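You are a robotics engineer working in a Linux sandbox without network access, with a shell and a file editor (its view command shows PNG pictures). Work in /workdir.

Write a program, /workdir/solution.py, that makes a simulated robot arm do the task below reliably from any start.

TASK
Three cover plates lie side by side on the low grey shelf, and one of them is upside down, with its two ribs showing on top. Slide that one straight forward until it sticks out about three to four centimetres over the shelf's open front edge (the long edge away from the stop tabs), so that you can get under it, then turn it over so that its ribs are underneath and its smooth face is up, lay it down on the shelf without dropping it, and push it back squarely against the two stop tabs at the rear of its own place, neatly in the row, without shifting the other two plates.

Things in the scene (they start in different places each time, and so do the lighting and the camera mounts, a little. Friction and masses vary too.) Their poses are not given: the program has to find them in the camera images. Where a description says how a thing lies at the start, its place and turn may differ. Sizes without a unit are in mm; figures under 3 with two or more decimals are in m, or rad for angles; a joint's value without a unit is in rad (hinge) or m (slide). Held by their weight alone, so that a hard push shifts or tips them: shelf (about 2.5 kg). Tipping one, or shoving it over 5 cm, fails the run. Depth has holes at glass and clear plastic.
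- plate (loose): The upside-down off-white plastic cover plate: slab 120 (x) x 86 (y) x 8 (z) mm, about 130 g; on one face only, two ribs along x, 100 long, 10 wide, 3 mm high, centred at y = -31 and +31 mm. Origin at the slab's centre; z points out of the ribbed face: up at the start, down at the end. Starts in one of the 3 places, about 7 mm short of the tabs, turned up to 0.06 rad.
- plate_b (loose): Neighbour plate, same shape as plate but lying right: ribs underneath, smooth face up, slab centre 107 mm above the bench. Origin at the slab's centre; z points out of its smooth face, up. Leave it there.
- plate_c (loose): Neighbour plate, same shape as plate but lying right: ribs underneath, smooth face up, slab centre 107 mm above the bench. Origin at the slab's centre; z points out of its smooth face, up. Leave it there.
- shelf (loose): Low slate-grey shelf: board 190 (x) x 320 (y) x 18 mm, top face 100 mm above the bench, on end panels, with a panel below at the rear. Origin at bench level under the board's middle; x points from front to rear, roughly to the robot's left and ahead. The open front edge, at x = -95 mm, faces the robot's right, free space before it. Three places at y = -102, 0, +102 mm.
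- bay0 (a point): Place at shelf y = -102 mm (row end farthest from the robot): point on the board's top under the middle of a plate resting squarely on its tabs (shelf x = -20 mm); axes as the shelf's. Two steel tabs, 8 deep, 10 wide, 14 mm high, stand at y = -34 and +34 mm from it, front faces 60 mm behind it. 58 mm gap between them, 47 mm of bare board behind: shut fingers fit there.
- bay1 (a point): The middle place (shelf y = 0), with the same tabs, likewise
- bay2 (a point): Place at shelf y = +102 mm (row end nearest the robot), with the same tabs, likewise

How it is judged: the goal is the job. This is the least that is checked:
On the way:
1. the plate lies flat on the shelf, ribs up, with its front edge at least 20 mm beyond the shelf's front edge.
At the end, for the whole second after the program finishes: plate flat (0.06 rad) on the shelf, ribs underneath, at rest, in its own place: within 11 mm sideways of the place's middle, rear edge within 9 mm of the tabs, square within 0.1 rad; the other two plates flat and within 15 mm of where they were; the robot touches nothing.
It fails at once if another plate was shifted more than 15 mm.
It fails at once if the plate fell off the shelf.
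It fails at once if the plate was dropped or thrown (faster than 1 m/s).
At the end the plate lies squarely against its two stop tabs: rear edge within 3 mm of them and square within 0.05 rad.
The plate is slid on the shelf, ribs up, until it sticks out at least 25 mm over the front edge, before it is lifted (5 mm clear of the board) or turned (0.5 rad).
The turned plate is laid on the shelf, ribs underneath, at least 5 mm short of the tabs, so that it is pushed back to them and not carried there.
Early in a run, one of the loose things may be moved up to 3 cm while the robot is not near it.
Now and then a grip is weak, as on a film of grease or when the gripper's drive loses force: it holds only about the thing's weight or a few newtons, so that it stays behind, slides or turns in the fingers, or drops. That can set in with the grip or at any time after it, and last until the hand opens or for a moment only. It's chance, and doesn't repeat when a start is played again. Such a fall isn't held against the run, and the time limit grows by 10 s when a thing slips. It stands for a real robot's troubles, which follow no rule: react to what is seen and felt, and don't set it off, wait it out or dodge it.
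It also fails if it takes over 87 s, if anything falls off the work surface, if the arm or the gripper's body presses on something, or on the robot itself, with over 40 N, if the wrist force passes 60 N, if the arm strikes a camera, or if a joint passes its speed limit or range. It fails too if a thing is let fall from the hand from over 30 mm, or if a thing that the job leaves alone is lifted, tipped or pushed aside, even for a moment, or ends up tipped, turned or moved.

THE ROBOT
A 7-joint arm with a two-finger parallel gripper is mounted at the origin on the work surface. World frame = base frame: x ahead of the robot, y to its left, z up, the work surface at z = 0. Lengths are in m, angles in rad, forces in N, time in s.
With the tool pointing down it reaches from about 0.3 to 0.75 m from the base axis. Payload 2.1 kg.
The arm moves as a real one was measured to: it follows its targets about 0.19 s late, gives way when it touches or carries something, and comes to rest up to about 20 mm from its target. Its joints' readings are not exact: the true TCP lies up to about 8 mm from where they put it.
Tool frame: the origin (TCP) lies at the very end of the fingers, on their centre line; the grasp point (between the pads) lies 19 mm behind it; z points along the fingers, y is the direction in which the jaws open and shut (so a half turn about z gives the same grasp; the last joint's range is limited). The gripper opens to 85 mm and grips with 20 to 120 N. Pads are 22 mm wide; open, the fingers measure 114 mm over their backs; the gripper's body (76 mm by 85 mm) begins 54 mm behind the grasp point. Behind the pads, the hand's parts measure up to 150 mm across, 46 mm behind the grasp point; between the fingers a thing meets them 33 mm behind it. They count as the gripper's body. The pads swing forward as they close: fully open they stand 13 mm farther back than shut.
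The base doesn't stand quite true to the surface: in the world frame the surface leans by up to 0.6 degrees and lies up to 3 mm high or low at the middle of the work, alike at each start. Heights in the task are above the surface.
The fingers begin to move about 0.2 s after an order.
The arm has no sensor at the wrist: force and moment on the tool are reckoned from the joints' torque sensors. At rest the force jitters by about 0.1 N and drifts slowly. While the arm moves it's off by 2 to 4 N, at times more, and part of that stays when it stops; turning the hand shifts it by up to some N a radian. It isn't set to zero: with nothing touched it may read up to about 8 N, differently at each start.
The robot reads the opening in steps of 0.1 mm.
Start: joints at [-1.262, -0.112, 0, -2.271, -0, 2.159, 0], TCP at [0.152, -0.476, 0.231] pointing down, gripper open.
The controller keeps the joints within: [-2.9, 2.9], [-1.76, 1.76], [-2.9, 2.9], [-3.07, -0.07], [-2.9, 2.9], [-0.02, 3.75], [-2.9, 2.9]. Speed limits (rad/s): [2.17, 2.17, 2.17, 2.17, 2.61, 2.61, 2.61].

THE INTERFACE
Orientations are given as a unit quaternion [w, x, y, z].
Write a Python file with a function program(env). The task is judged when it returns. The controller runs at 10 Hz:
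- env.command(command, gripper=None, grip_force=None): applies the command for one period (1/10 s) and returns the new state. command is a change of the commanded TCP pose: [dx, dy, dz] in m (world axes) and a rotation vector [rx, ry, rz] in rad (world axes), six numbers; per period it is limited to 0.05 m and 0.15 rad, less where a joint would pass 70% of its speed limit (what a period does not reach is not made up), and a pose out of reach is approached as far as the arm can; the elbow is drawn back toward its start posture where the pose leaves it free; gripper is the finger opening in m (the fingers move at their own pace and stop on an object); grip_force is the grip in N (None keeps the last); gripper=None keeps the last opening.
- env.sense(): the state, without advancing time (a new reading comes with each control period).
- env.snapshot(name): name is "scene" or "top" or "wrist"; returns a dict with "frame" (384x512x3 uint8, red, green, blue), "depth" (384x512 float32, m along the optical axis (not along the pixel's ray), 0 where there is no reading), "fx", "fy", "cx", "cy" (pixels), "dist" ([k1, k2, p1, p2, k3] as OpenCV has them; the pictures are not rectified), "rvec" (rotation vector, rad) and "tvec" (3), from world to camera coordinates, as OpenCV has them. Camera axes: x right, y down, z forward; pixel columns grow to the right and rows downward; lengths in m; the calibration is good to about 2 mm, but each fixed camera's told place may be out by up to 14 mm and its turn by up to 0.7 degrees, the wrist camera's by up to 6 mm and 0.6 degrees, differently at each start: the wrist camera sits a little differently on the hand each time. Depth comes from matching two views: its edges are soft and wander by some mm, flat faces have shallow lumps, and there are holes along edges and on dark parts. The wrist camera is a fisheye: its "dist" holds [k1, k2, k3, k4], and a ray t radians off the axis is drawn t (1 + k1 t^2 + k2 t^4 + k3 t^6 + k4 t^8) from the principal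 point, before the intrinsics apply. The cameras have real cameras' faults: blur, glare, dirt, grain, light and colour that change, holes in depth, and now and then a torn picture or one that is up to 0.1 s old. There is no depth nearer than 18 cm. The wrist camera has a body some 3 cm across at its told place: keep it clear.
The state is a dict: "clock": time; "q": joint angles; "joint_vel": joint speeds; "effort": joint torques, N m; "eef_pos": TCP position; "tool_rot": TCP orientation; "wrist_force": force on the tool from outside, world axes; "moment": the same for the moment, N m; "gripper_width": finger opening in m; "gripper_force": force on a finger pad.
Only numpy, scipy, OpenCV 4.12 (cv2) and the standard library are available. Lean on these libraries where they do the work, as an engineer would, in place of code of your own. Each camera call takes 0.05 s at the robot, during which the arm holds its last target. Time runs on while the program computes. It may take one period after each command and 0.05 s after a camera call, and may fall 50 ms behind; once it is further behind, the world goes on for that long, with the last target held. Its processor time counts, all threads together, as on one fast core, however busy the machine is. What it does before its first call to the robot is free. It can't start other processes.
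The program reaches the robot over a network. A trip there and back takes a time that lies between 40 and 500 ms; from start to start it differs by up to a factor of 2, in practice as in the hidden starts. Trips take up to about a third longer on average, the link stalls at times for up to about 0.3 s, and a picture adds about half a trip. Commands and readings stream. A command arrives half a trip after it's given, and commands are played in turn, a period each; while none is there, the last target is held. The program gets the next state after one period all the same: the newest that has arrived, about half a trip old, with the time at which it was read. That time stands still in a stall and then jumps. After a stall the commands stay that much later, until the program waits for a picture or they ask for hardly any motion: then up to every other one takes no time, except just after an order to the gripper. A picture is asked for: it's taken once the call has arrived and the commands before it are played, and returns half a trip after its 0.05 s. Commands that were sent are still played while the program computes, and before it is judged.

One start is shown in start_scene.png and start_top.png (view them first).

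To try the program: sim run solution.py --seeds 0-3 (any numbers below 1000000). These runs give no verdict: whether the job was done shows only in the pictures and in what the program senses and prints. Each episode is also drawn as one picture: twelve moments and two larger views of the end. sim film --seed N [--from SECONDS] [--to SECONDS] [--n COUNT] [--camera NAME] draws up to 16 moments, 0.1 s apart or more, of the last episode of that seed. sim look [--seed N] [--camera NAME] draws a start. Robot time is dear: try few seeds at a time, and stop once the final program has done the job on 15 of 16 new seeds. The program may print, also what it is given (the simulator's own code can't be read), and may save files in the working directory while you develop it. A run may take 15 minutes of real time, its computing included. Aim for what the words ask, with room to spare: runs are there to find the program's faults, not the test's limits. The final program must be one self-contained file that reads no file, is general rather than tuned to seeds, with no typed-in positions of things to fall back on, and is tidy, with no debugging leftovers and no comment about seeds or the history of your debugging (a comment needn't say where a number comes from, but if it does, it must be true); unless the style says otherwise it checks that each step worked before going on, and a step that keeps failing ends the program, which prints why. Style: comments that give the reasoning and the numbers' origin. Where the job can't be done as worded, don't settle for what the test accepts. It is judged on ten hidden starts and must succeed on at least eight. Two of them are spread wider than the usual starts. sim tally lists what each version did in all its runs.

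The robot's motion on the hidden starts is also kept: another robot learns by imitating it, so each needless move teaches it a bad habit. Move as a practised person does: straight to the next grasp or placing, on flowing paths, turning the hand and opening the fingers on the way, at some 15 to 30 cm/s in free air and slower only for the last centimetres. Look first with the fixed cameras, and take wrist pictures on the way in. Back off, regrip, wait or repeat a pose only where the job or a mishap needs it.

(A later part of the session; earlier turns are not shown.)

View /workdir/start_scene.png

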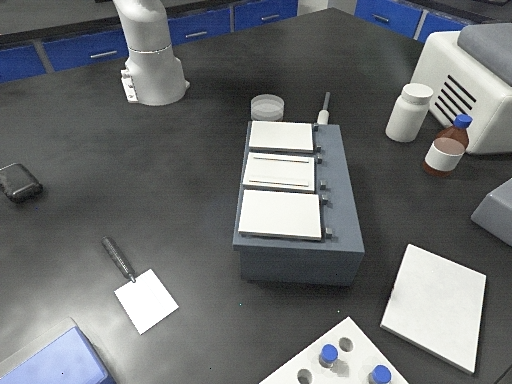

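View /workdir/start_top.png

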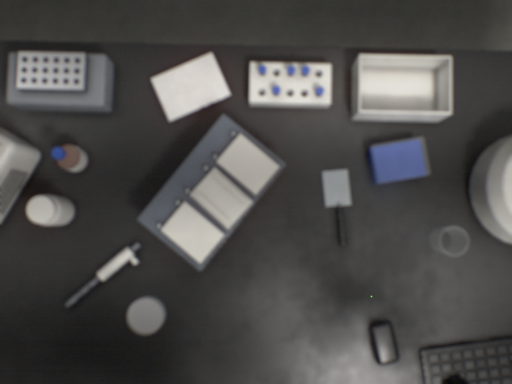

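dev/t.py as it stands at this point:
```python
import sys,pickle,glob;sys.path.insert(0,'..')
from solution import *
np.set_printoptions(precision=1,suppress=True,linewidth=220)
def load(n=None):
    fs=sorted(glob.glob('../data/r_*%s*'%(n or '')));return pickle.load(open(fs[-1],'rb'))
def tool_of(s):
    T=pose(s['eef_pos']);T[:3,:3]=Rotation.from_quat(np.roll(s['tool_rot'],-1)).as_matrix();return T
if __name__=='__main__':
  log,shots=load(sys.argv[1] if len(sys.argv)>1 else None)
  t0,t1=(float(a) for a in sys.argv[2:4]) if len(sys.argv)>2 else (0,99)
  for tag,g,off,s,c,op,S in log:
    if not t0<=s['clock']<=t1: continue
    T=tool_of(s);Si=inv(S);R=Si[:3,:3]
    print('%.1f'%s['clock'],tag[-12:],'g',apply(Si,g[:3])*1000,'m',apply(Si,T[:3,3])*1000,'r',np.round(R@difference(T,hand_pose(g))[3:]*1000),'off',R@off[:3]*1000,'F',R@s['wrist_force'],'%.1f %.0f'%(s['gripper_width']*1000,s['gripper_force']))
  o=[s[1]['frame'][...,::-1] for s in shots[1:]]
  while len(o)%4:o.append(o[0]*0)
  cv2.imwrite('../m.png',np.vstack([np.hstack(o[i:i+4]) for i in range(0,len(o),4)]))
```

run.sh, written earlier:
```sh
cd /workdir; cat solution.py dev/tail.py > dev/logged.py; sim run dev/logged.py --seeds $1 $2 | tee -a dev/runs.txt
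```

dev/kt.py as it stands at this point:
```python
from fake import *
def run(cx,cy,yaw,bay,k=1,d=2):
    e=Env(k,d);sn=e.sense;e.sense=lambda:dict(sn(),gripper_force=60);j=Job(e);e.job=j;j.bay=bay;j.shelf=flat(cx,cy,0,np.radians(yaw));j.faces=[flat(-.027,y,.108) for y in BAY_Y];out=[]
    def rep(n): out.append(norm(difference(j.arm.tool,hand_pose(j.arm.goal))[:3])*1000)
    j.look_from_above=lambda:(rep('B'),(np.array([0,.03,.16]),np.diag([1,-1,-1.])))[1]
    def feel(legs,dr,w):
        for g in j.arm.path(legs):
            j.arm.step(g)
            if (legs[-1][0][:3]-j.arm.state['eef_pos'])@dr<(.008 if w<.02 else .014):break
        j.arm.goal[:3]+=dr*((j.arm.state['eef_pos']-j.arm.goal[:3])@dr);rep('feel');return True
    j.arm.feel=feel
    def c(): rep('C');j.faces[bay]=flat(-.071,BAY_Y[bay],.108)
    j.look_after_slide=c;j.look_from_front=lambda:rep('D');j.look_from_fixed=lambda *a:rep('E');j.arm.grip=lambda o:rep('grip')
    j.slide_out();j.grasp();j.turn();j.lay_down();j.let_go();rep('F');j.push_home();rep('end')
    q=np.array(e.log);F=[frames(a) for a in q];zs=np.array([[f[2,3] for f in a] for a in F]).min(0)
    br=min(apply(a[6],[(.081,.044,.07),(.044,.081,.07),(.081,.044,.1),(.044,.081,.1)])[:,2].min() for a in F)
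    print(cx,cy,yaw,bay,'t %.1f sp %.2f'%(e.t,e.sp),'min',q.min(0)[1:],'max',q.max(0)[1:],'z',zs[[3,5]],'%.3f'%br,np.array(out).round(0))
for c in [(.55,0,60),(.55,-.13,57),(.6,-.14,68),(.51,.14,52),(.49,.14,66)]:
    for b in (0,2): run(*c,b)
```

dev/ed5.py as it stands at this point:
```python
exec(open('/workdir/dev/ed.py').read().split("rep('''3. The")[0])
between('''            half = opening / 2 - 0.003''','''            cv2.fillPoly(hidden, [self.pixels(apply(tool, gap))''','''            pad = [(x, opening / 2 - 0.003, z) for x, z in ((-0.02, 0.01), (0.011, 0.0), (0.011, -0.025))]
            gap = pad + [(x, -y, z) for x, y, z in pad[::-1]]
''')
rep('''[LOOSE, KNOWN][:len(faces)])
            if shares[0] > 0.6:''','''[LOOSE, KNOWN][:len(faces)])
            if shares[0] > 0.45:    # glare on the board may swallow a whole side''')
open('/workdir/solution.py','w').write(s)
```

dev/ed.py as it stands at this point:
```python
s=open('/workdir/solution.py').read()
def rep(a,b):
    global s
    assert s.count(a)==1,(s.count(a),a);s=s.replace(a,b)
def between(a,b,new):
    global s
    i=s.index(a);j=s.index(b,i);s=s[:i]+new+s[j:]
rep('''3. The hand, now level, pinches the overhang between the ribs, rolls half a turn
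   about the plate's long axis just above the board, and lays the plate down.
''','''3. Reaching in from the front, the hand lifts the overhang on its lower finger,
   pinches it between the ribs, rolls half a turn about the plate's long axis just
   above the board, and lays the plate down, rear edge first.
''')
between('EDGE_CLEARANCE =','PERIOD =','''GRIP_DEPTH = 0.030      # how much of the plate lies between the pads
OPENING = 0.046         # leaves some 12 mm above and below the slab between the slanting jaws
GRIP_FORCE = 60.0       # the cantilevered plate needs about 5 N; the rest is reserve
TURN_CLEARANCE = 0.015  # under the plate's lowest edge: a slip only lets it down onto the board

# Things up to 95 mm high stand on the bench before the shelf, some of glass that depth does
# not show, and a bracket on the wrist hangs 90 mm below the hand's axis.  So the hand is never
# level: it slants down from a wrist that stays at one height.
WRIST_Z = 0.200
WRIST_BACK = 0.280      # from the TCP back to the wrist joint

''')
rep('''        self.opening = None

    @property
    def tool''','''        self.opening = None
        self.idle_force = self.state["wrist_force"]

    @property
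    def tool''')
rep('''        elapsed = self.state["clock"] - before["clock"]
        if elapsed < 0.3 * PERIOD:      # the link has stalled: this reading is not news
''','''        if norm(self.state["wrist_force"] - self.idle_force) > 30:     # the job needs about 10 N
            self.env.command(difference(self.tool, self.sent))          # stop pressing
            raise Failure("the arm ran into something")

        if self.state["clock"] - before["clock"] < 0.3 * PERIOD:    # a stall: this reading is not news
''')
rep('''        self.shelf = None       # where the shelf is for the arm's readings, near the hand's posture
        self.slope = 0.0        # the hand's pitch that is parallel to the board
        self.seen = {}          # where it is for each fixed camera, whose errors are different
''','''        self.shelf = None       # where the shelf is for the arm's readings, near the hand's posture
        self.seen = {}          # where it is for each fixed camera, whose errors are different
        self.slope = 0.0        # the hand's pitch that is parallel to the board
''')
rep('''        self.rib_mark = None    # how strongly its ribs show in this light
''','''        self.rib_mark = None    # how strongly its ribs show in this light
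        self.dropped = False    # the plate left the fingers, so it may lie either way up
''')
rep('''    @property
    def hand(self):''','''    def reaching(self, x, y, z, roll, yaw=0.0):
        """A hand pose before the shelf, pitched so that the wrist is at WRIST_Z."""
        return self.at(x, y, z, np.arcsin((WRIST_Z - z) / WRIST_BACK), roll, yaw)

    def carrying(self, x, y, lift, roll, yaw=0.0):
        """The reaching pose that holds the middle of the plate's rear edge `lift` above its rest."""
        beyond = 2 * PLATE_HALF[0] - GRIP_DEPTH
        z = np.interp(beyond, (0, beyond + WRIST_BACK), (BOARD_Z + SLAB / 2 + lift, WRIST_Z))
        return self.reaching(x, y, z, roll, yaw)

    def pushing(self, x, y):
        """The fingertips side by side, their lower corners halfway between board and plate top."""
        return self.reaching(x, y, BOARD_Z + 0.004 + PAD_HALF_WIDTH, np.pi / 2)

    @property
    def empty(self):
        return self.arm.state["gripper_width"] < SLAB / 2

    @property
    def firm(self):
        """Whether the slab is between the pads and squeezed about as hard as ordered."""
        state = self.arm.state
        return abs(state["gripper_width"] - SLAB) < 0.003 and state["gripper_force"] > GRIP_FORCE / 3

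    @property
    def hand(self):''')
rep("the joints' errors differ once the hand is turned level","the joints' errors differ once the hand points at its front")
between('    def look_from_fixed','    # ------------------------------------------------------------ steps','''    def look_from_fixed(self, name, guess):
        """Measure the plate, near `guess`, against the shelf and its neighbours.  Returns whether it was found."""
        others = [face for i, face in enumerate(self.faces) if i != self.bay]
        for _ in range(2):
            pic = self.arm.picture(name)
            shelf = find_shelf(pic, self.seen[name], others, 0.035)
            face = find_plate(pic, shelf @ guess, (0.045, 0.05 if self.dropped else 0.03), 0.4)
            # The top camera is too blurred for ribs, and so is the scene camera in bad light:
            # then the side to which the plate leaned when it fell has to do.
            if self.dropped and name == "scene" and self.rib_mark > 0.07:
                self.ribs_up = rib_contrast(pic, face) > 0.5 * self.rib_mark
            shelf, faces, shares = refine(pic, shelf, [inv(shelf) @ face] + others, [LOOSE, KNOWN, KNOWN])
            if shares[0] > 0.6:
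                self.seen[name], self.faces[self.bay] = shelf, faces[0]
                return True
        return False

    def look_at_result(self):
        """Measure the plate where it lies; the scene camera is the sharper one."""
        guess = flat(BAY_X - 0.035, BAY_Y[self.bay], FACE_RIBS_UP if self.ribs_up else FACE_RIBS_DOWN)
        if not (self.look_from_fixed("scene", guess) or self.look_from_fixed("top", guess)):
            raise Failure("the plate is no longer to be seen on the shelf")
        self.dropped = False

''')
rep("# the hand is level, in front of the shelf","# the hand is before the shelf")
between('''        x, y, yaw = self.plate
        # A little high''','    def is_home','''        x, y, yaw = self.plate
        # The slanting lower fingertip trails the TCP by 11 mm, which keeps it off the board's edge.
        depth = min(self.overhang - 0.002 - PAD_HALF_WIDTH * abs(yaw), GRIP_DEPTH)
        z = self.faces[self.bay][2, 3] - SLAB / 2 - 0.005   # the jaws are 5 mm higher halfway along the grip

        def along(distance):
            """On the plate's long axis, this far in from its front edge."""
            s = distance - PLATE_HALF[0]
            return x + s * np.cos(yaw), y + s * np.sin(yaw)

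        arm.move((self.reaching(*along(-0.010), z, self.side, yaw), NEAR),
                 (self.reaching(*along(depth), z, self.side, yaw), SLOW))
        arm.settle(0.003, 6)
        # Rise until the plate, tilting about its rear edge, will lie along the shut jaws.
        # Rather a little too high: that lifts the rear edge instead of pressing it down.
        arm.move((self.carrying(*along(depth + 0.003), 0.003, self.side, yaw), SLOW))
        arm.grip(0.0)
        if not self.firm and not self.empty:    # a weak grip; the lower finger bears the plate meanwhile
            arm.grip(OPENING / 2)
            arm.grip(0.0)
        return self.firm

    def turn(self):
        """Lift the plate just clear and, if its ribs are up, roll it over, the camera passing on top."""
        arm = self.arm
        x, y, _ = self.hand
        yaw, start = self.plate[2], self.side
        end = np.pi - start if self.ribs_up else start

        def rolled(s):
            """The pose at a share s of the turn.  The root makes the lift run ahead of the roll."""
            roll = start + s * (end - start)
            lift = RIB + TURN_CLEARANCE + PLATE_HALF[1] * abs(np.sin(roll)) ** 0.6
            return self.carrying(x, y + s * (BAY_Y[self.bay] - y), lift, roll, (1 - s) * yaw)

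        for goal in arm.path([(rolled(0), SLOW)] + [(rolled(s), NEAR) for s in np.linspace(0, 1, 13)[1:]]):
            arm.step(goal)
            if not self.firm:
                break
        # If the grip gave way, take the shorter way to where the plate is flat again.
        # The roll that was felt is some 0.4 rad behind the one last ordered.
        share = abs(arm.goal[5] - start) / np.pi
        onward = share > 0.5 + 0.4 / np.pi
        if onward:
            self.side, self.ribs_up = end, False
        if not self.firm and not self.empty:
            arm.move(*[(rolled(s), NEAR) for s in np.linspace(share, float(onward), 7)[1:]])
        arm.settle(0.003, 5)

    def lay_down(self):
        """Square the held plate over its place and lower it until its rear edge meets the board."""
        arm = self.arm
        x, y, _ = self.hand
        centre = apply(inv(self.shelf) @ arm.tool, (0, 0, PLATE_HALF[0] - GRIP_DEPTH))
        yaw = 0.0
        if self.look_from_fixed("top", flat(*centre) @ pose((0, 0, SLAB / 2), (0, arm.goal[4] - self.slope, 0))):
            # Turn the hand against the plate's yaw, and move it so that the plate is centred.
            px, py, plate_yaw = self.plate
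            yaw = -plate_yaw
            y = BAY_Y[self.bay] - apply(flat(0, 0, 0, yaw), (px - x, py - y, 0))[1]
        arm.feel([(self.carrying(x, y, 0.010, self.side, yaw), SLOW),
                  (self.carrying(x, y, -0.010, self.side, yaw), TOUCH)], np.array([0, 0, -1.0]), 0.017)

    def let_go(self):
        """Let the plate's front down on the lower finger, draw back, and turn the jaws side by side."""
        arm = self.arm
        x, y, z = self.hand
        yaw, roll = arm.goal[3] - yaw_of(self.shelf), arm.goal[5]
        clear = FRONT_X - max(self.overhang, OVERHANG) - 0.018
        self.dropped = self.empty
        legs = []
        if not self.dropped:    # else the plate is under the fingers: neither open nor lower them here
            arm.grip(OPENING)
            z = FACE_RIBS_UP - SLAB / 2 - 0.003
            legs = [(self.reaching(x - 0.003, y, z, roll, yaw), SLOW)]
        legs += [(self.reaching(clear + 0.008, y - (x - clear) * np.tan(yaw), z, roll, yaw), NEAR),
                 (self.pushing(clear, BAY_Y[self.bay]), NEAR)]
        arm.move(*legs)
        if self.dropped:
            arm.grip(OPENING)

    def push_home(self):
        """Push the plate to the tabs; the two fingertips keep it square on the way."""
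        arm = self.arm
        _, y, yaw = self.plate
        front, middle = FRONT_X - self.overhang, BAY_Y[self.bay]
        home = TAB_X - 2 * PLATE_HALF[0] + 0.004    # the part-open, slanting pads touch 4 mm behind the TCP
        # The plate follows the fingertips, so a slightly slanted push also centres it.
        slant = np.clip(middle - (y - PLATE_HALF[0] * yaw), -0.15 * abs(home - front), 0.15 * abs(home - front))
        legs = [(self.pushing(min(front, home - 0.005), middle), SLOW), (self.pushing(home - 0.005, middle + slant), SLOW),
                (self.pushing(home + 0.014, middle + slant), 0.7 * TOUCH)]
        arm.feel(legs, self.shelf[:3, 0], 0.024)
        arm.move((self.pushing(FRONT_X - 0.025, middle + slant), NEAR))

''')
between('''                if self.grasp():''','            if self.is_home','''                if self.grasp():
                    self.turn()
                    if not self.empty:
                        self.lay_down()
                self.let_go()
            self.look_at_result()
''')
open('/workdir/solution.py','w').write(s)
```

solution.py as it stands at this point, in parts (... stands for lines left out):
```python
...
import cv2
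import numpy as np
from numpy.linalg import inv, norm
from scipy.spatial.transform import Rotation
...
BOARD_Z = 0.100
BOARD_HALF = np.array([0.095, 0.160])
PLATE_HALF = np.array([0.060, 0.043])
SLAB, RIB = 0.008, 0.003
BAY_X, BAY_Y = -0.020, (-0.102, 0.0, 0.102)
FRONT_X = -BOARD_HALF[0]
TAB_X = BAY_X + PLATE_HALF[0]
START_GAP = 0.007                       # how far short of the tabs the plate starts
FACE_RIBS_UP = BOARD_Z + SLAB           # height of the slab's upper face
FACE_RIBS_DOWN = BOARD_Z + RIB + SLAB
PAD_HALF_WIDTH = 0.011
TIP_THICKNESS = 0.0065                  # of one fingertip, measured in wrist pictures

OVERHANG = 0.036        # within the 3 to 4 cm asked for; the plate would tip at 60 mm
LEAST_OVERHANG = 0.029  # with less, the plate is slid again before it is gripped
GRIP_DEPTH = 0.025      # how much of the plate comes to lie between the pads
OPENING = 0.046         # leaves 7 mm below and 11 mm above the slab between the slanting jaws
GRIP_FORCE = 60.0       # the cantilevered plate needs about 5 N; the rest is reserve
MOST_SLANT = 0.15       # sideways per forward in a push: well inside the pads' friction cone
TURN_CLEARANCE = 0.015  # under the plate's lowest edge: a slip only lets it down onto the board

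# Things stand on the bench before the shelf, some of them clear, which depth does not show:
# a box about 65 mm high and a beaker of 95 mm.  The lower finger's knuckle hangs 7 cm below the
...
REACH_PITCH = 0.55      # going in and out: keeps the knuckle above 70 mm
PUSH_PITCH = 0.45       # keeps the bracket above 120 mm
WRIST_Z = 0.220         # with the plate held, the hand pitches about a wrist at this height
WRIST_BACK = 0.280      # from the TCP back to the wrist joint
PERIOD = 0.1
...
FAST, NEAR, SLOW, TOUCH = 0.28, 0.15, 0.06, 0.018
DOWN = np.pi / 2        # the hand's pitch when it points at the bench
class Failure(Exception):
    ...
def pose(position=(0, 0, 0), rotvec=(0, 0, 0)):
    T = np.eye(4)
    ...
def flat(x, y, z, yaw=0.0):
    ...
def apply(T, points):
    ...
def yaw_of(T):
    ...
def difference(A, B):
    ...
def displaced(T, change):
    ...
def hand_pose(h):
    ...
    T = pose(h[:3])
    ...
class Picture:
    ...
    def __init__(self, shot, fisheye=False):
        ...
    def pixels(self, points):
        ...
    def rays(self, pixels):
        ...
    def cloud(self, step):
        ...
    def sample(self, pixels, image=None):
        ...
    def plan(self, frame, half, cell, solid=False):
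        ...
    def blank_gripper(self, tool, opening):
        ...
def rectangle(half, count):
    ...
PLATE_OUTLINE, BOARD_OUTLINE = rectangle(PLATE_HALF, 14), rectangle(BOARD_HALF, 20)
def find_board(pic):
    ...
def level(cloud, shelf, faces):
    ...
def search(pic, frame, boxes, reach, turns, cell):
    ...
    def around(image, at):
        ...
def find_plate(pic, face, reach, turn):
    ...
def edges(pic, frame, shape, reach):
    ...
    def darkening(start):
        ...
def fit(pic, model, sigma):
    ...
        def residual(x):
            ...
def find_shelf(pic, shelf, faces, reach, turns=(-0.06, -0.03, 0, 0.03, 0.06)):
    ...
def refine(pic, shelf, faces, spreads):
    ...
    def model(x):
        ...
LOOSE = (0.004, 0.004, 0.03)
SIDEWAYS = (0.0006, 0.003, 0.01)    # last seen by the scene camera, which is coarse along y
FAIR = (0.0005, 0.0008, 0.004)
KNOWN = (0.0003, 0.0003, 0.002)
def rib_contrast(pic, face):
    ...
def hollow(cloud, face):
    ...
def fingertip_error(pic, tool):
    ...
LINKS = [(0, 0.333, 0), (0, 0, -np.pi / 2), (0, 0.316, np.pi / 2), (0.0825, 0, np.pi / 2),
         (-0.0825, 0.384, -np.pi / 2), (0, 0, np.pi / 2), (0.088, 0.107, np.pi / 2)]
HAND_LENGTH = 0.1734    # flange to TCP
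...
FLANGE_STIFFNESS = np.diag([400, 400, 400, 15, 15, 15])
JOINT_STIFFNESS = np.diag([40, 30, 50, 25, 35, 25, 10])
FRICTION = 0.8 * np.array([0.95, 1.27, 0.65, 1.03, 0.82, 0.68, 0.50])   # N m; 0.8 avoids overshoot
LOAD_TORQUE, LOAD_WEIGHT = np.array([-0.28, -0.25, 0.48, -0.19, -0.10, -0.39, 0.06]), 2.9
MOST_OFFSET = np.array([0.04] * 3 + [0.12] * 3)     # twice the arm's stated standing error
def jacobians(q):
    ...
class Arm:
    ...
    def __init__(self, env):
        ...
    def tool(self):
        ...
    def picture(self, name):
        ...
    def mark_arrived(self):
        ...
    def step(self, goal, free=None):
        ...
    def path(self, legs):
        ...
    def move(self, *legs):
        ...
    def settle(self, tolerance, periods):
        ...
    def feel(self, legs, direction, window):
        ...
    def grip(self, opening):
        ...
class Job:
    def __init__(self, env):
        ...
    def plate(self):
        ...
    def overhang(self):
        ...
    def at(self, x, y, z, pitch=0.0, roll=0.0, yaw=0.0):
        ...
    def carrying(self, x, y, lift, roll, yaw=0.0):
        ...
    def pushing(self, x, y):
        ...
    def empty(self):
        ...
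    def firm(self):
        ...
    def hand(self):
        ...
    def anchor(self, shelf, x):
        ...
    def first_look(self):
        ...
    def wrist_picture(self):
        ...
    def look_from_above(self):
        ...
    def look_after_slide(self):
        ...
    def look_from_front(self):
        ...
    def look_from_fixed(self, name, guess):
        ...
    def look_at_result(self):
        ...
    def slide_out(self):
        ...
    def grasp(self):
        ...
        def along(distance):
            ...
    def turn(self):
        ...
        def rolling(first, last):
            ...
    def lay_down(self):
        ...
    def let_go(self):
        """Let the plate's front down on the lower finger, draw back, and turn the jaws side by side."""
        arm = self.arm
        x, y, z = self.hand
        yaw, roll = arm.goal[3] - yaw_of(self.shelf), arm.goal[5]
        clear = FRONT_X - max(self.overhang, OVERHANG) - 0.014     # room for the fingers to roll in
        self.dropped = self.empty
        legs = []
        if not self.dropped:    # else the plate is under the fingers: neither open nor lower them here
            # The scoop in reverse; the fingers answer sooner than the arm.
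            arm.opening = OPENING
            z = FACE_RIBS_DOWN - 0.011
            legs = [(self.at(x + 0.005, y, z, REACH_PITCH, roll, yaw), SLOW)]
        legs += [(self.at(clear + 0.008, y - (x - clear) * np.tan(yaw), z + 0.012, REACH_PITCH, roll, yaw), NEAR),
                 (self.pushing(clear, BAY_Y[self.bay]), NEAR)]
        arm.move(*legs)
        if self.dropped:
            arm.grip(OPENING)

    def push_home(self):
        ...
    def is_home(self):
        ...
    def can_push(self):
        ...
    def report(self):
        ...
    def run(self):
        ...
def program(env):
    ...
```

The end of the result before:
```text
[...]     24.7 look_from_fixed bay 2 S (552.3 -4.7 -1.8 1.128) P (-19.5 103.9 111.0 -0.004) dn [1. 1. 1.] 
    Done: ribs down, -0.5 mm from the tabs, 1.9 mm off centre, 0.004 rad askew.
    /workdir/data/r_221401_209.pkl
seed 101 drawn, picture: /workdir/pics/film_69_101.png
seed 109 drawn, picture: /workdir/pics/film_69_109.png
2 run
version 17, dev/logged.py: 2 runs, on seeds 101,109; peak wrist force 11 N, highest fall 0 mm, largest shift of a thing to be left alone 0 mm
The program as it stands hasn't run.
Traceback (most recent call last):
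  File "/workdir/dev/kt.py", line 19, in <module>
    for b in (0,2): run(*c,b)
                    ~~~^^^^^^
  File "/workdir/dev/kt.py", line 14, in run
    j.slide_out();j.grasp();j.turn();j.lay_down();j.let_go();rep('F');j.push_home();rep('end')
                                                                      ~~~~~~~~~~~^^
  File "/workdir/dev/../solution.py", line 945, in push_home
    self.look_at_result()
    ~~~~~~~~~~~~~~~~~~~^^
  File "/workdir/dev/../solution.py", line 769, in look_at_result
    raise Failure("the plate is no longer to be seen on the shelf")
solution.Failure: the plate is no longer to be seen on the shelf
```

```bash
cd /workdir/dev; sed -i "s/j.look_after_slide=c;/j.look_at_result=lambda:0;j.look_after_slide=c;/" kt.py; python3 kt.py | grep -v Slid; python3 t.py 221401_738 11 14.2 | cut -c1-150;  python3 t.py 221401_738 18.5 21 | cut -c1-150; cd ..; sim film --seed 109 --from 11.2 --to 24 --n 16 --camera scene
```

```text
0.55 0 60 0 t 21.6 sp 0.51 min [-0.23  0.   -2.44 -0.12  1.77 -0.9 ] max [ 0.66  0.57 -1.74  1.18  2.32  2.34] z [0.54 0.28] 0.107 [2. 1. 1. 4. 6. 2. 1. 1. 0. 5.]
0.55 0 60 2 t 21.3 sp 0.54 min [-0.54 -0.74 -2.76 -0.04  1.61 -1.22] max [ 0.21  0.5  -2.27  1.35  2.53  2.02] z [0.62 0.29] 0.106 [ 3.  0.  1.  5.  5.  0.  1.  1.  0. 15.]
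0.55 -0.13 57 0 t 21.0 sp 0.50 min [-0.14  0.   -2.33 -0.12  1.68 -0.76] max [ 0.85  0.61 -1.58  1.    2.27  2.45] z [0.49 0.27] 0.108 [ 2.  1.  1.  4.  6.  0.  1.  2.  1. 15.]
0.55 -0.13 57 2 t 21.1 sp 0.53 min [-0.39 -0.45 -2.61 -0.03  1.55 -1.15] max [ 0.37  0.41 -2.27  1.12  2.52  2.08] z [0.6  0.29] 0.108 [ 4.  1.  2.  4.  5.  1.  1.  1.  0. 15.]
0.6 -0.14 68 0 t 20.9 sp 0.52 min [-0.13  0.   -2.31 -0.16  1.45 -0.54] max [ 1.28  0.6  -0.82  0.8   2.21  2.64] z [0.35 0.25] 0.109 [ 1.  1.  1.  3.  7.  3.  0.  2.  2. 15.]
0.6 -0.14 68 2 t 20.8 sp 0.50 min [-0.3  -0.14 -2.52 -0.06  1.49 -1.  ] max [ 0.62  0.49 -1.9   0.96  2.48  2.2 ] z [0.54 0.28] 0.108 [3. 1. 2. 4. 6. 2. 1. 1. 1. 7.]
0.51 0.14 52 0 t 22.0 sp 0.57 min [-0.39 -0.21 -2.58 -0.14  1.8  -1.15] max [ 0.46  0.52 -1.87  1.65  2.55  2.11] z [0.58 0.29] 0.106 [ 3.  1.  2.  4.  6.  1.  2.  1.  0. 17.]
0.51 0.14 52 2 t 21.5 sp 0.67 min [-1.4  -1.88 -3.28 -0.08  2.11 -0.68] max [ 0.18  0.66 -2.27  2.05  3.52  1.82] z [0.37 0.27] 0.108 [ 2.  0.  2.  4.  5.  1.  1.  2.  2. 16.]
0.49 0.14 66 0 t 21.8 sp 0.54 min [-0.41 -0.1  -2.6  -0.14  1.75 -1.06] max [ 0.44  0.51 -1.92  1.37  2.42  2.19] z [0.58 0.29] 0.106 [ 4.  1.  2.  5.  5.  1.  1.  3.  1. 15.]
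0.49 0.14 66 2 t 21.8 sp 0.56 min [-0.81 -1.33 -3.05 -0.03  1.68 -1.3 ] max [ 0.07  0.59 -2.27  1.57  2.64  1.95] z [0.6 0.3] 0.105 [ 4.  0.  1.  6.  3.  1.  1.  2.  0. 13.]
11.1 grasp g [-165.6 -112.1  167.9] m [-163.5 -113.1  168.7] r [-6.  1.  5.] off [-2.7  0.8  0.2] F [-1.3  0.7 -4.7] 46.0 0
11.2 grasp g [-164.9 -112.   166.9] m [-163.5 -113.1  168.8] r [-6.  0.  5.] off [-2.2  0.6  0.3] F [-1.1  0.5 -4.5] 46.0 0
11.3 grasp g [-162.4 -111.3  162.6] m [-163.1 -113.2  169.1] r [-7. -1.  5.] off [-1.9  0.4  0.5] F [-1.2  0.5 -4.4] 46.0 0
11.4 grasp g [-157.3 -109.9  154.1] m [-161.9 -113.3  168.8] r [-7. -4.  4.] off [-1.5  0.3  0.6] F [-1.9 -0.  -3.4] 46.0 0
11.6 grasp g [-150.3 -108.   142.4] m [-158.8 -113.3  164.4] r [-5. -4. -2.] off [-1.1  0.2  0.8] F [-1.6  0.1 -2. ] 46.0 0
11.6 grasp g [-142.7 -106.   130.1] m [-153.7 -112.5  157. ] r [-4. -6. -4.] off [-0.8 -0.1  1.1] F [-1.6 -0.8 -3. ] 46.0 0
11.8 grasp g [-135.5 -104.3  119.5] m [-146.4 -110.2  144.4] r [-2. -9. -5.] off [-0.5 -0.3  1.3] F [-1.7 -1.1 -2.9] 46.0 0
11.8 grasp g [-128.8 -103.3  112. ] m [-140.4 -107.5  132.3] r [ -0. -10.  -4.] off [-0.2 -0.4  1.3] F [-1.1 -1.5 -2.5] 46.0 0
11.9 grasp g [-122.6 -102.8  107.7] m [-133.9 -104.7  120.1] r [ 2. -8. -2.] off [ 0.1 -0.5  1.1] F [-1.5 -1.9 -3.3] 46.0 0
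12.0 grasp g [-116.9 -102.8  105.3] m [-127.5 -102.8  111.5] r [ 4. -7.  1.] off [ 0.1 -0.5  1.2] F [-2.3 -1.4 -3.4] 46.0 0
12.1 grasp g [-111.2 -102.8  103.4] m [-121.2 -102.3  107. ] r [ 4. -6.  2.] off [ 0.1 -0.4  1. ] F [-3.1 -0.3 -3.1] 46.0 0
12.2 grasp g [-105.6 -102.8  101.6] m [-115.9 -102.6  105.5] r [ 3. -5.  3.] off [ 0.1 -0.2  0.8] F [-2.8  0.1 -2.8] 46.0 0
12.3 grasp g [-100.7 -102.8  100.7] m [-110.  -103.1  104.6] r [-0.  0.  3.] off [ 0.1 -0.2  0.8] F [-2.4 -0.8 -2.4] 46.0 0
12.4 grasp g [ -97.5 -102.9  101.8] m [-105.4 -102.9  103.9] r [-1. 15.  5.] off [ 0.2 -0.3  1. ] F [-2.9 -0.7 -2.3] 46.0 0
12.5 grasp g [ -96.4 -102.9  105.5] m [-100.7 -102.2  104.1] r [ 0. 36.  6.] off [ 0.1 -0.3  1.3] F [-2.6 -0.5 -2.1] 46.0 0
12.6 grasp g [ -96.8 -102.9  110.9] m [ -98.2 -102.7  104.9] r [ 1. 63.  2.] off [ 0.1 -0.2  1.6] F [-2.   0.3 -2.6] 46.0 0
12.7 grasp g [ -97.6 -102.9  116.8] m [ -95.4 -102.4  107.3] r [ 1. 81.  1.] off [ 0.3 -0.2  1.8] F [-1.5 -0.3 -3.6] 46.0 0
12.8 grasp g [ -98.3 -102.9  122.8] m [ -94.4 -101.2  111.9] r [ 4. 87.  4.] off [ 0.6 -0.1  1.9] F [-1.8 -0.4 -4.3] 46.0 0
12.9 grasp g [ -99.1 -102.8  128.3] m [ -95.5 -100.5  116.7] r [ 6. 87.  4.] off [0.9 0.  2. ] F [-0.9 -0.2 -4.5] 46.0 0
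13.0 grasp g [ -99.6 -102.8  132.5] m [ -97.6 -100.3  121.7] r [ 7. 76.  3.] off [1.1 0.2 2.1] F [-0.9 -0.2 -5.5] 46.0 0
13.1 grasp g [ -99.9 -102.8  134.8] m [ -99.8 -100.4  126.1] r [ 6. 57.  2.] off [1.1 0.5 2.1] F [-0.2  0.4 -5.7] 46.0 0
13.2 grasp g [-100.  -102.8  135.5] m [-101.5 -100.8  129.1] r [ 6. 38.  0.] off [0.9 0.7 2.1] F [-0.1  0.2 -5.8] 46.0 0
13.3 grasp.grip g [-100.  -102.8  135.6] m [-102.6 -101.5  131. ] r [ 4. 21. -1.] off [0.6 0.9 1.9] F [-0.4  0.6 -6.2] 46.0 0
13.4 grasp.grip g [-100.  -102.8  135.6] m [-102.8 -102.1  131.7] r [ 3. 15. -1.] off [0.6 0.9 1.9] F [-0.5  0.4 -5.8] 46.0 0
13.5 grasp.grip g [-100.  -102.8  135.6] m [-102.4 -102.8  132.4] r [ 1. 12. -2.] off [0.6 0.9 1.9] F [-1.2  0.2 -5.4] 46.0 0
13.6 grasp.grip g [-100.  -102.8  135.6] m [-101.8 -103.2  133.1] r [-0. 11. -1.] off [0.6 0.9 1.9] F [-1.2  0.4 -5.1] 32.7 0
13.7 grasp.grip g [-100.  -102.8  135.6] m [-101.7 -103.2  133.2] r [-0. 11. -1.] off [0.6 0.9 1.9] F [-1.4  0.5 -5.2] 17.7 0
13.8 grasp.grip g [-100.  -102.8  135.6] m [-101.3 -103.2  133.9] r [-1.  9. -0.] off [0.6 0.9 1.9] F [-1.1  0.9 -4. ] 6.8 59
13.9 grasp.grip g [-100.  -102.8  135.6] m [-101.  -103.3  134.4] r [-1.  8. -0.] off [0.6 0.9 1.9] F [-1.   0.4 -6. ] 6.8 59
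14.0 turn g [-100.  -102.8  135.6] m [-101.  -103.3  134.5] r [-1.  8. -0.] off [0.6 0.9 1.9] F [-1.1  0.5 -5.9] 6.8 59
14.1 turn g [-100.  -102.8  136.1] m [-101.  -103.3  134.5] r [-1. 10. -0.] off [0.4 0.8 1.6] F [-1.   0.4 -5.9] 6.8 59
18.5 ay_down.feel g [-100.  -109.9  135.4] m [ -99.9 -106.8  139.7] r [-7. -8.  6.] off [ 0.1  0.8 -1.8] F [ 0.1 -1.7 -0. ] 6.8 59
18.6 ay_down.feel g [-100.  -109.9  133.6] m [ -99.9 -107.5  137.9] r [-6. -8.  5.] off [ 0.1  1.1 -1.8] F [ 0.1 -1.1 -0.4] 6.8 59
18.7 ay_down.feel g [-100.  -109.9  131.8] m [ -99.9 -108.   136.3] r [-6. -9.  4.] off [ 0.1  1.4 -1.8] F [-0.4 -1.  -0.5] 6.8 59
18.8 ay_down.feel g [-100.  -109.9  130. ] m [ -99.4 -108.5  134.8] r [ -4. -12.   3.] off [ 0.1  1.5 -1.8] F [ 0.1 -1.   0.7] 6.8 59
18.9 ay_down.feel g [-100.  -109.9  128.4] m [ -98.5 -108.8  134.7] r [ -2. -16.   2.] off [ 0.2  1.6 -1.8] F [ 0.1 -1.1  0.7] 6.8 59
19.0 ay_down.feel g [-100.  -109.9  127. ] m [ -97.7 -109.2  134.6] r [ -0. -18.   2.] off [ 0.5  1.7 -1.8] F [ 0.1 -1.5  1.7] 6.8 59
19.1 let_go g [-100.  -109.9  134.6] m [ -97.4 -109.5  134.6] r [  1. -18.   2.] off [ 0.9  1.7 -1.8] F [-0.4 -1.6  2.1] 6.8 59
19.2 let_go g [-100.  -109.9  134.1] m [ -97.4 -109.6  134.8] r [  1. -20.   3.] off [ 1.4  1.8 -1.8] F [ 0.4 -1.6  1.3] 6.8 59
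19.3 let_go g [ -99.7 -109.9  132.1] m [ -98.2 -110.3  135.6] r [  0. -29.   1.] off [ 1.8  1.8 -1.8] F [ 0.7 -2.  -0.2] 8.2 1
19.4 let_go g [ -99.1 -109.9  128.2] m [-100.4 -111.3  134.3] r [ -1. -40.  -1.] off [ 2.   1.7 -1.6] F [ 0.7 -1.9  0.2] 21.4 0
19.5 let_go g [ -98.3 -109.9  122.7] m [-102.2 -111.9  131.2] r [ -1. -51.  -2.] off [ 1.7  1.4 -1.6] F [ 0.5 -1.6 -0.6] 36.3 0
19.6 let_go g [ -97.5 -109.9  116.8] m [-102.7 -112.3  127.3] r [ -1. -62.  -3.] off [ 1.2  1.2 -1.8] F [ 0.5 -1.2 -0.2] 45.9 0
19.7 let_go g [ -96.8 -109.9  111. ] m [-102.3 -112.4  122. ] r [ -1. -67.  -4.] off [ 0.8  0.9 -1.6] F [-0.3 -1.1 -0. ] 46.0 0
19.8 let_go g [ -97.9 -109.9  106.3] m [-100.3 -112.6  117.2] r [ -1. -69.  -3.] off [ 0.4  0.7 -1.5] F [ 0.1 -1.  -0.3] 46.0 0
19.9 let_go g [-103.  -110.   104.3] m [ -98.  -112.5  112.3] r [ -1. -60.  -2.] off [ 0.3  0.5 -1.6] F [ 1.1 -1.1 -0.3] 46.0 0
20.0 let_go g [-112.7 -110.2  105.4] m [ -97.4 -112.2  109. ] r [  2. -44.  -1.] off [ 0.4  0.3 -1.7] F [ 1.7 -1.2  0.2] 46.0 0
20.1 let_go g [-124.  -110.3  108.3] m [-101.3 -111.6  107.7] r [ 16. -22.  -7.] off [ 0.6  0.1 -1.7] F [ 3.5 -1.  -0. ] 46.0 0
20.2 let_go g [-132.6 -110.2  110.7] m [-111.5 -111.9  108.1] r [ 56.   0. -38.] off [ 1.  -0.  -1.5] F [ 2.  -0.5 -1.1] 46.0 0
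20.3 let_go g [-137.  -109.8  111.8] m [-119.1 -111.9  109.6] r [119.  13. -82.] off [ 1.  -0.2 -1.4] F [ 1.7 -0.9 -1.1] 46.0 0
20.3 let_go g [-138.4 -109.2  112.1] m [-119.1 -111.9  109.6] r [ 218.   22. -143.] off [ 1.1 -0.3 -1.2] F [ 1.7 -0.9 -1.1] 46.0 0
20.5 let_go g [-139.1 -108.5  112.1] m [-140.6 -109.3  115.8] r [ 191.   21. -128.] off [ 1.1 -0.3 -1.2] F [ 0.8 -1.4  0.4] 46.0 0
20.6 let_go g [-139.7 -107.8  112.2] m [-143.3 -108.5  116.3] r [ 249.   23. -162.] off [-0.2 -0.2 -0.4] F [ 1.6 -1.2  0.2] 46.0 0
20.7 let_go g [-140.3 -107.1  112.2] m [-142.6 -107.8  115.8] r [ 298.   28. -185.] off [-1.3 -0.   0.3] F [ 1.6 -1.6  0.4] 46.0 0
20.8 let_go g [-141.  -106.4  112.2] m [-140.7 -107.   115.7] r [ 327.   31. -194.] off [-1.8  0.2  0.7] F [ 2.3 -0.9  0.6] 46.0 0
20.9 let_go g [-141.6 -105.7  112.3] m [-139.8 -106.2  115.5] r [ 330.   31. -189.] off [-1.8  0.4  1.1] F [ 1.4 -0.7 -0.6] 46.0 0
picture: /workdir/pics/part_13_109.png
```

```bash
cd /workdir; cat > dev/ed9.py <<'E'
exec(open('/workdir/dev/ed.py').read().split("rep('''3. The")[0])
between("        legs = []\n        if not self.dropped","        arm.move(*legs)\n        if self.dropped",'''
        def back(to_x, to_z):
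            """On the line along which the fingers point."""
            return self.at(to_x, y + (to_x - x) * np.tan(yaw), to_z, REACH_PITCH, roll, yaw)

        legs = []
        if not self.dropped:    # else the plate is under the fingers: neither open nor lower them here
            # The scoop in reverse; the fingers answer sooner than the arm.  The way out
            # starts low and slow, for a plate still lying on the pad would be dragged along.
            arm.opening = OPENING
            z = FACE_RIBS_DOWN - 0.012
            legs = [(back(x + 0.005, z), SLOW), (back(x - 0.010, z), SLOW)]
        legs += [(back(clear + 0.008, z + 0.012), NEAR), (self.pushing(clear, BAY_Y[self.bay]), NEAR)]
''')
rep("OPENING = 0.046         # leaves 7 mm below and 11 mm above the slab between the slanting jaws","OPENING = 0.046         # leaves about 9 mm above and below the slab between the slanting jaws")
open('/workdir/solution.py','w').write(s)
E
python3 dev/ed9.py; sed -n '/def grasp/,/def push_home/p' solution.py; sh dev/run.sh 109; cd dev; python3 t.py $(ls -t ../data | head -1 | cut -c3-12) 18.8 21.2 | cut -c1-150; sim tally | tail -2
```

View /workdir/pics/part_13_109.png

```text
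    def grasp(self):
        """Pinch the overhang between the ribs.  Returns whether the slab is between the pads."""
        arm = self.arm
        y, front = self.plate[1], FRONT_X - self.overhang
        hand = self.hand
        legs = []
        if arm.goal[4] > 1:     # the fingers are still behind the plate
            legs = [(self.at(hand[0] + 0.006, hand[1], BOARD_Z + 0.03, DOWN), NEAR),
                    (self.at(hand[0] - 0.04, hand[1], BOARD_Z + 0.06, DOWN - 0.15), FAST)]
        # On the way in, look from where the plate's face shows, in nearly the gripping posture.
        path = arm.path(legs + [(self.at(front - 0.035, y, BOARD_Z + 0.06, REACH_PITCH, self.side), FAST)])
        for goal in path:
            if goal[2] > self.at(0, y, BOARD_Z + 0.04)[2]:      # open once clear of plate and tabs
                arm.opening = OPENING
            arm.step(goal)
        arm.settle(0.005, 4)
        self.look_from_front()

        x, y, yaw = self.plate
        # The slanting lower fingertip trails the TCP by 15 mm, which keeps it off the board's edge.
        depth = min(self.overhang - PAD_HALF_WIDTH * abs(yaw), OVERHANG)
        z = self.faces[self.bay][2, 3] - 0.010      # shares out the room above and below the slab

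        def along(distance):
            """On the plate's long axis, this far in from its front edge."""
            s = distance - PLATE_HALF[0]
            return x + s * np.cos(yaw), y + s * np.sin(yaw)

        # Go in, then scoop up until the plate, tilting about its rear edge, will lie along the shut
        # jaws; the lower pad swings forward meanwhile, so the TCP comes back 5 mm.  Rather a
        # little too high: that lifts the rear edge instead of pressing it down.
        arm.move((self.at(*along(0.0), z + 0.012, REACH_PITCH, self.side, yaw), NEAR),
                 (self.at(*along(depth), z, REACH_PITCH, self.side, yaw), SLOW),
                 (self.carrying(*along(depth - 0.005), 0.003, self.side, yaw), SLOW))
        arm.grip(0.0)
        if not self.firm and not self.empty:    # a weak grip; the lower finger bears the plate meanwhile
            print("The grip is not firm: gripping again.")
            arm.grip(OPENING / 2)
            arm.grip(0.0)
        return self.firm

    def turn(self):
        """Lift the plate just clear and, if its ribs are up, roll it over, the camera passing on top."""
        arm = self.arm
        x, y, _ = self.hand
        yaw, start = self.plate[2], self.side
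        end = np.pi - start if self.ribs_up else start

        def rolling(first, last):
            """Legs from one share of the turn to another."""
            legs, way = [], np.sign(last - first)
            for s in np.linspace(first, last, 13):
                roll = start + s * (end - start)
                # The root makes the lift run ahead of the roll, which answers faster.
                lift = RIB + TURN_CLEARANCE + PLATE_HALF[1] * abs(np.sin(roll)) ** 0.6
                # Past upright the low edge swings toward a neighbour, too far if the plate has
                # sagged in the fingers; so the hand gives way by up to 15 mm to the other side.
                aside = 0.015 * way * np.sign(end - start) * np.sin(2.6 * max(way * (2 * s - 1), 0))
                legs.append((self.carrying(x, y + s * (BAY_Y[self.bay] - y) - aside, lift, roll, (1 - s) * yaw),
                             NEAR if legs else SLOW))
            return legs

        for goal in arm.path(rolling(0, 1)):
            arm.step(goal)
            if not self.firm:
                print("The grip gave way in the turn.")
                break
        # If the grip gave way, take the shorter way to where the plate is flat again.
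        # The hand is some 0.4 rad behind the roll last ordered.
        share = abs(arm.goal[5] - start) / np.pi
        onward = share > 0.5 + 0.4 / np.pi
        if onward:
            self.side, self.ribs_up = end, False
        if not self.firm and not self.empty:
            arm.move(*rolling(share, float(onward)))
        arm.settle(0.003, 5)

    def lay_down(self):
        """Square the held plate over its place and lower it until its rear edge meets the board."""
        arm = self.arm
        x, y, _ = self.hand
        centre = apply(inv(self.shelf) @ arm.tool, (0, 0, PLATE_HALF[0] - GRIP_DEPTH))
        yaw = 0.0
        if self.look_from_fixed("top", flat(*centre) @ pose((0, 0, SLAB / 2), (0, arm.goal[4] - self.slope, 0))):
            # Turn the hand against the plate's yaw, and move it so that the plate is centred.
            px, py, plate_yaw = self.plate
            yaw = -plate_yaw
            if abs(yaw) > 0.06:     # a firm grip keeps it within about 0.04 rad
                print(f"The plate has turned {abs(yaw):.2f} rad in the fingers: squaring it.")
            y = BAY_Y[self.bay] - apply(flat(0, 0, 0, yaw), (px - x, py - y, 0))[1]
        arm.feel([(self.carrying(x, y, 0.010, self.side, yaw), SLOW),
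                  (self.carrying(x, y, -0.010, self.side, yaw), TOUCH)], np.array([0, 0, -1.0]), 0.017)

    def let_go(self):
        """Let the plate's front down on the lower finger, draw back, and turn the jaws side by side."""
        arm = self.arm
        x, y, z = self.hand
        yaw, roll = arm.goal[3] - yaw_of(self.shelf), arm.goal[5]
        clear = FRONT_X - max(self.overhang, OVERHANG) - 0.014     # room for the fingers to roll in
        self.dropped = self.empty

        def back(to_x, to_z):
            """On the line along which the fingers point."""
            return self.at(to_x, y + (to_x - x) * np.tan(yaw), to_z, REACH_PITCH, roll, yaw)

        legs = []
        if not self.dropped:    # else the plate is under the fingers: neither open nor lower them here
            # The scoop in reverse; the fingers answer sooner than the arm.  The way out
            # starts low and slow, for a plate still lying on the pad would be dragged along.
            arm.opening = OPENING
            z = FACE_RIBS_DOWN - 0.012
            legs = [(back(x + 0.005, z), SLOW), (back(x - 0.010, z), SLOW)]
        legs += [(back(clear + 0.008, z + 0.012), NEAR), (self.pushing(clear, BAY_Y[self.bay]), NEAR)]
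        arm.move(*legs)
        if self.dropped:
            arm.grip(OPENING)

    def push_home(self):
seed 109: ran (26.87 s, 0.35 s of it while the program computed)
  peaks (forces smoothed over 0.04 s; joint_speed as a share of its limit): {'wrist_N': 8.96, 'joint_speed': 0.5}
  printed:
    0.6 first_look bay 0 S (573.2 -129.8 -10.2 0.998) P (-27.4 -102.7 108.0 -0.036) up [1. 1. 1.] 
    3.6 look_from_above bay 0 S (575.6 -152.9 -1.2 1.005) P (-27.4 -103.5 108.0 -0.035) up [1. 1. 1.] [ 6.1  1.3 -0.6]
    5.7    feel True [  50.8 -105.2  103.2] w 0.0 f 2.3
    8.0 look_after_slide bay 0 S (573.8 -152.1 2.0 1.005) P (-70.7 -103.4 108.0 -0.014) up [0.97 0.89] [6.3 2.  3.1]
    Slid out: the plate overhangs by 36 mm.
    10.6 look_from_front bay 0 S (564.7 -147.8 -6.0 1.014) P (-70.6 -102.9 108.0 -0.010) up [1. 1. 1.] 
    13.7    grip None [-101.  -103.4  134.2] w 6.8 f 59.3
    17.6 look_from_fixed bay 0 S (564.7 -147.8 -6.0 1.014) P (-67.2 -101.7 140.6 -0.018) dn [1. 1. 1.] 
    19.0    feel True [ -97.7 -109.   134.3] w 6.8 f 59.4
    22.0 look_from_fixed bay 0 S (564.7 -147.8 -6.0 1.014) P (-75.6 -103.4 111.0 0.004) dn [0.91 1.   1.  ] 
    Let go: ribs down, 55.6 mm from the tabs, 1.4 mm off centre, 0.004 rad askew.
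    22.3 look_from_front bay 0 S (570.2 -148.7 -3.0 1.010) P (-75.3 -103.2 111.0 -0.002) dn [1. 1. 1.] 
    24.6    feel True [ -75.7 -101.7  112.8] w 46.0 f 1.7
    25.4 look_from_fixed bay 0 S (570.2 -148.7 -3.0 1.010) P (-20.1 -102.4 111.0 0.000) dn [0.98 1.   1.  ] 
    Done: ribs down, 0.1 mm from the tabs, 0.4 mm off centre, 0.000 rad askew.
    /workdir/data/r_221475_944.pkl
seed 109 drawn, picture: /workdir/pics/film_70_109.png
1 run
18.9 ay_down.feel g [-100.1 -110.7  128.4] m [ -98.6 -108.4  134.3] r [  3. -13.   5.] off [-0.5  1.4 -0.6] F [-0.2 -1.2  1. ] 6.8 59
19.0 ay_down.feel g [-100.1 -110.7  127. ] m [ -97.7 -109.   134.3] r [  4. -15.   5.] off [-0.2  1.6 -0.6] F [-0.3 -1.2  1.8] 6.8 59
19.1 let_go g [-100.1 -110.7  134.3] m [ -97.1 -109.4  134.3] r [  2. -16.   5.] off [ 0.2  1.7 -0.6] F [-0.6 -1.   2.7] 6.8 59
19.2 let_go g [-100.  -110.7  133.8] m [ -96.8 -109.7  134.5] r [  0. -17.   6.] off [ 0.8  1.9 -0.7] F [-0.1 -1.3  2. ] 6.8 59
19.3 let_go g [ -99.8 -110.7  131.9] m [ -97.  -110.2  135.2] r [  0. -27.   5.] off [ 1.4  2.1 -0.6] F [ 0.3 -2.2  0.6] 6.8 59
19.4 let_go g [ -99.2 -110.7  127.9] m [ -99.  -111.3  133.7] r [  1. -37.   2.] off [ 1.7  2.1 -0.5] F [ 0.2 -2.2 -0.1] 18.9 0
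19.5 let_go g [ -98.4 -110.7  122.5] m [-101.2 -112.5  130.3] r [  2. -47.  -0.] off [ 1.7  1.9 -0.6] F [ 0.6 -1.7  0.2] 35.1 0
19.6 let_go g [ -97.6 -110.6  116.5] m [-102.1 -113.   126.6] r [  2. -61.  -3.] off [ 1.3  1.6 -0.6] F [ 1.1 -1.6 -0.2] 45.8 0
19.7 let_go g [ -96.8 -110.6  110.6] m [-102.3 -113.3  120.9] r [  2. -65.  -4.] off [ 0.9  1.3 -0.5] F [-0.3 -1.1 -0.1] 46.0 0
19.8 let_go g [ -96.6 -110.6  105.2] m [-100.6 -113.6  115.6] r [  2. -66.  -4.] off [ 0.5  1.1 -0.5] F [-0.5 -1.4 -0.6] 46.0 0
19.9 let_go g [ -98.2 -110.6  101.4] m [ -97.9 -113.8  110.6] r [  2. -58.  -3.] off [ 0.2  0.9 -0.4] F [ 0.4 -1.3 -0.6] 46.0 0
19.9 let_go g [-102.3 -110.7   99.8] m [ -95.6 -113.7  107. ] r [  1. -43.  -2.] off [ 0.3  0.6 -0.6] F [ 1.2 -1.4 -0.4] 46.0 0
20.1 let_go g [-109.5 -110.9  100.6] m [ -95.7 -113.1  103.9] r [  1. -22.   1.] off [ 0.6  0.3 -0.7] F [ 1.6 -1.5 -0. ] 46.0 0
20.1 let_go g [-118.8 -111.   103.5] m [ -99.1 -112.6  103.2] r [  6. -10.  -2.] off [ 1.1  0.1 -0.6] F [ 2.8 -0.7 -0.2] 46.0 0
20.3 let_go g [-128. -111.  107.] m [-108.1 -112.8  102.7] r [ 28.   5. -23.] off [ 1.1 -0.1 -0.4] F [ 1.4 -1.4 -0.7] 46.0 0
20.3 let_go g [-134.5 -110.7  109.7] m [-111.4 -112.7  102.9] r [ 83.  12. -60.] off [ 1.2 -0.2 -0.3] F [ 1.8 -0.8 -1.2] 46.0 0
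20.3 let_go g [-137.6 -110.1  111. ] m [-111.4 -112.7  102.9] r [ 169.   20. -113.] off [ 1.2 -0.4 -0.3] F [ 1.8 -0.8 -1.2] 46.0 0
20.6 let_go g [-138.6 -109.4  111.3] m [-137.6 -110.9  111.1] r [ 209.   23. -141.] off [ 1.2 -0.4 -0.3] F [ 0.9 -1.4  0.3] 46.0 0
20.6 let_go g [-139.3 -108.7  111.4] m [-140.9 -110.5  112. ] r [ 301.   30. -197.] off [-0.3 -0.3  0.2] F [ 1.7 -1.3  0.3] 46.0 0
20.8 let_go g [-139.9 -107.9  111.5] m [-140.6 -110.   112.9] r [ 351.   36. -222.] off [-1.9 -0.2  0.7] F [ 1.9 -1.4 -0.3] 46.0 0
20.9 let_go g [-140.6 -107.2  111.7] m [-139.4 -109.5  113.6] r [ 376.   40. -230.] off [-2.7 -0.1  1.2] F [ 2.5 -0.8 -1.2] 46.0 0
21.0 let_go g [-141.2 -106.5  111.8] m [-139.1 -108.8  113.9] r [ 388.   41. -231.] off [-2.5 -0.1  1.5] F [ 2.3 -0.5 -0.8] 46.0 0
21.1 let_go g [-141.8 -105.7  111.9] m [-139.7 -107.9  113.7] r [ 403.   41. -234.] off [-2.  -0.   1.7] F [ 0.5 -0.6 -0. ] 46.0 0
21.2 let_go g [-142.5 -105.   112. ] m [-140.2 -106.1  113. ] r [ 399.   39. -225.] off [-1.7  0.   1.8] F [0.6 0.2 1.3] 46.0 0
version 18, dev/logged.py: 1 runs, on seeds 109; peak wrist force 9 N, highest fall 0 mm, largest shift of a thing to be left alone 0 mm
The program as it stands hasn't run.
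```

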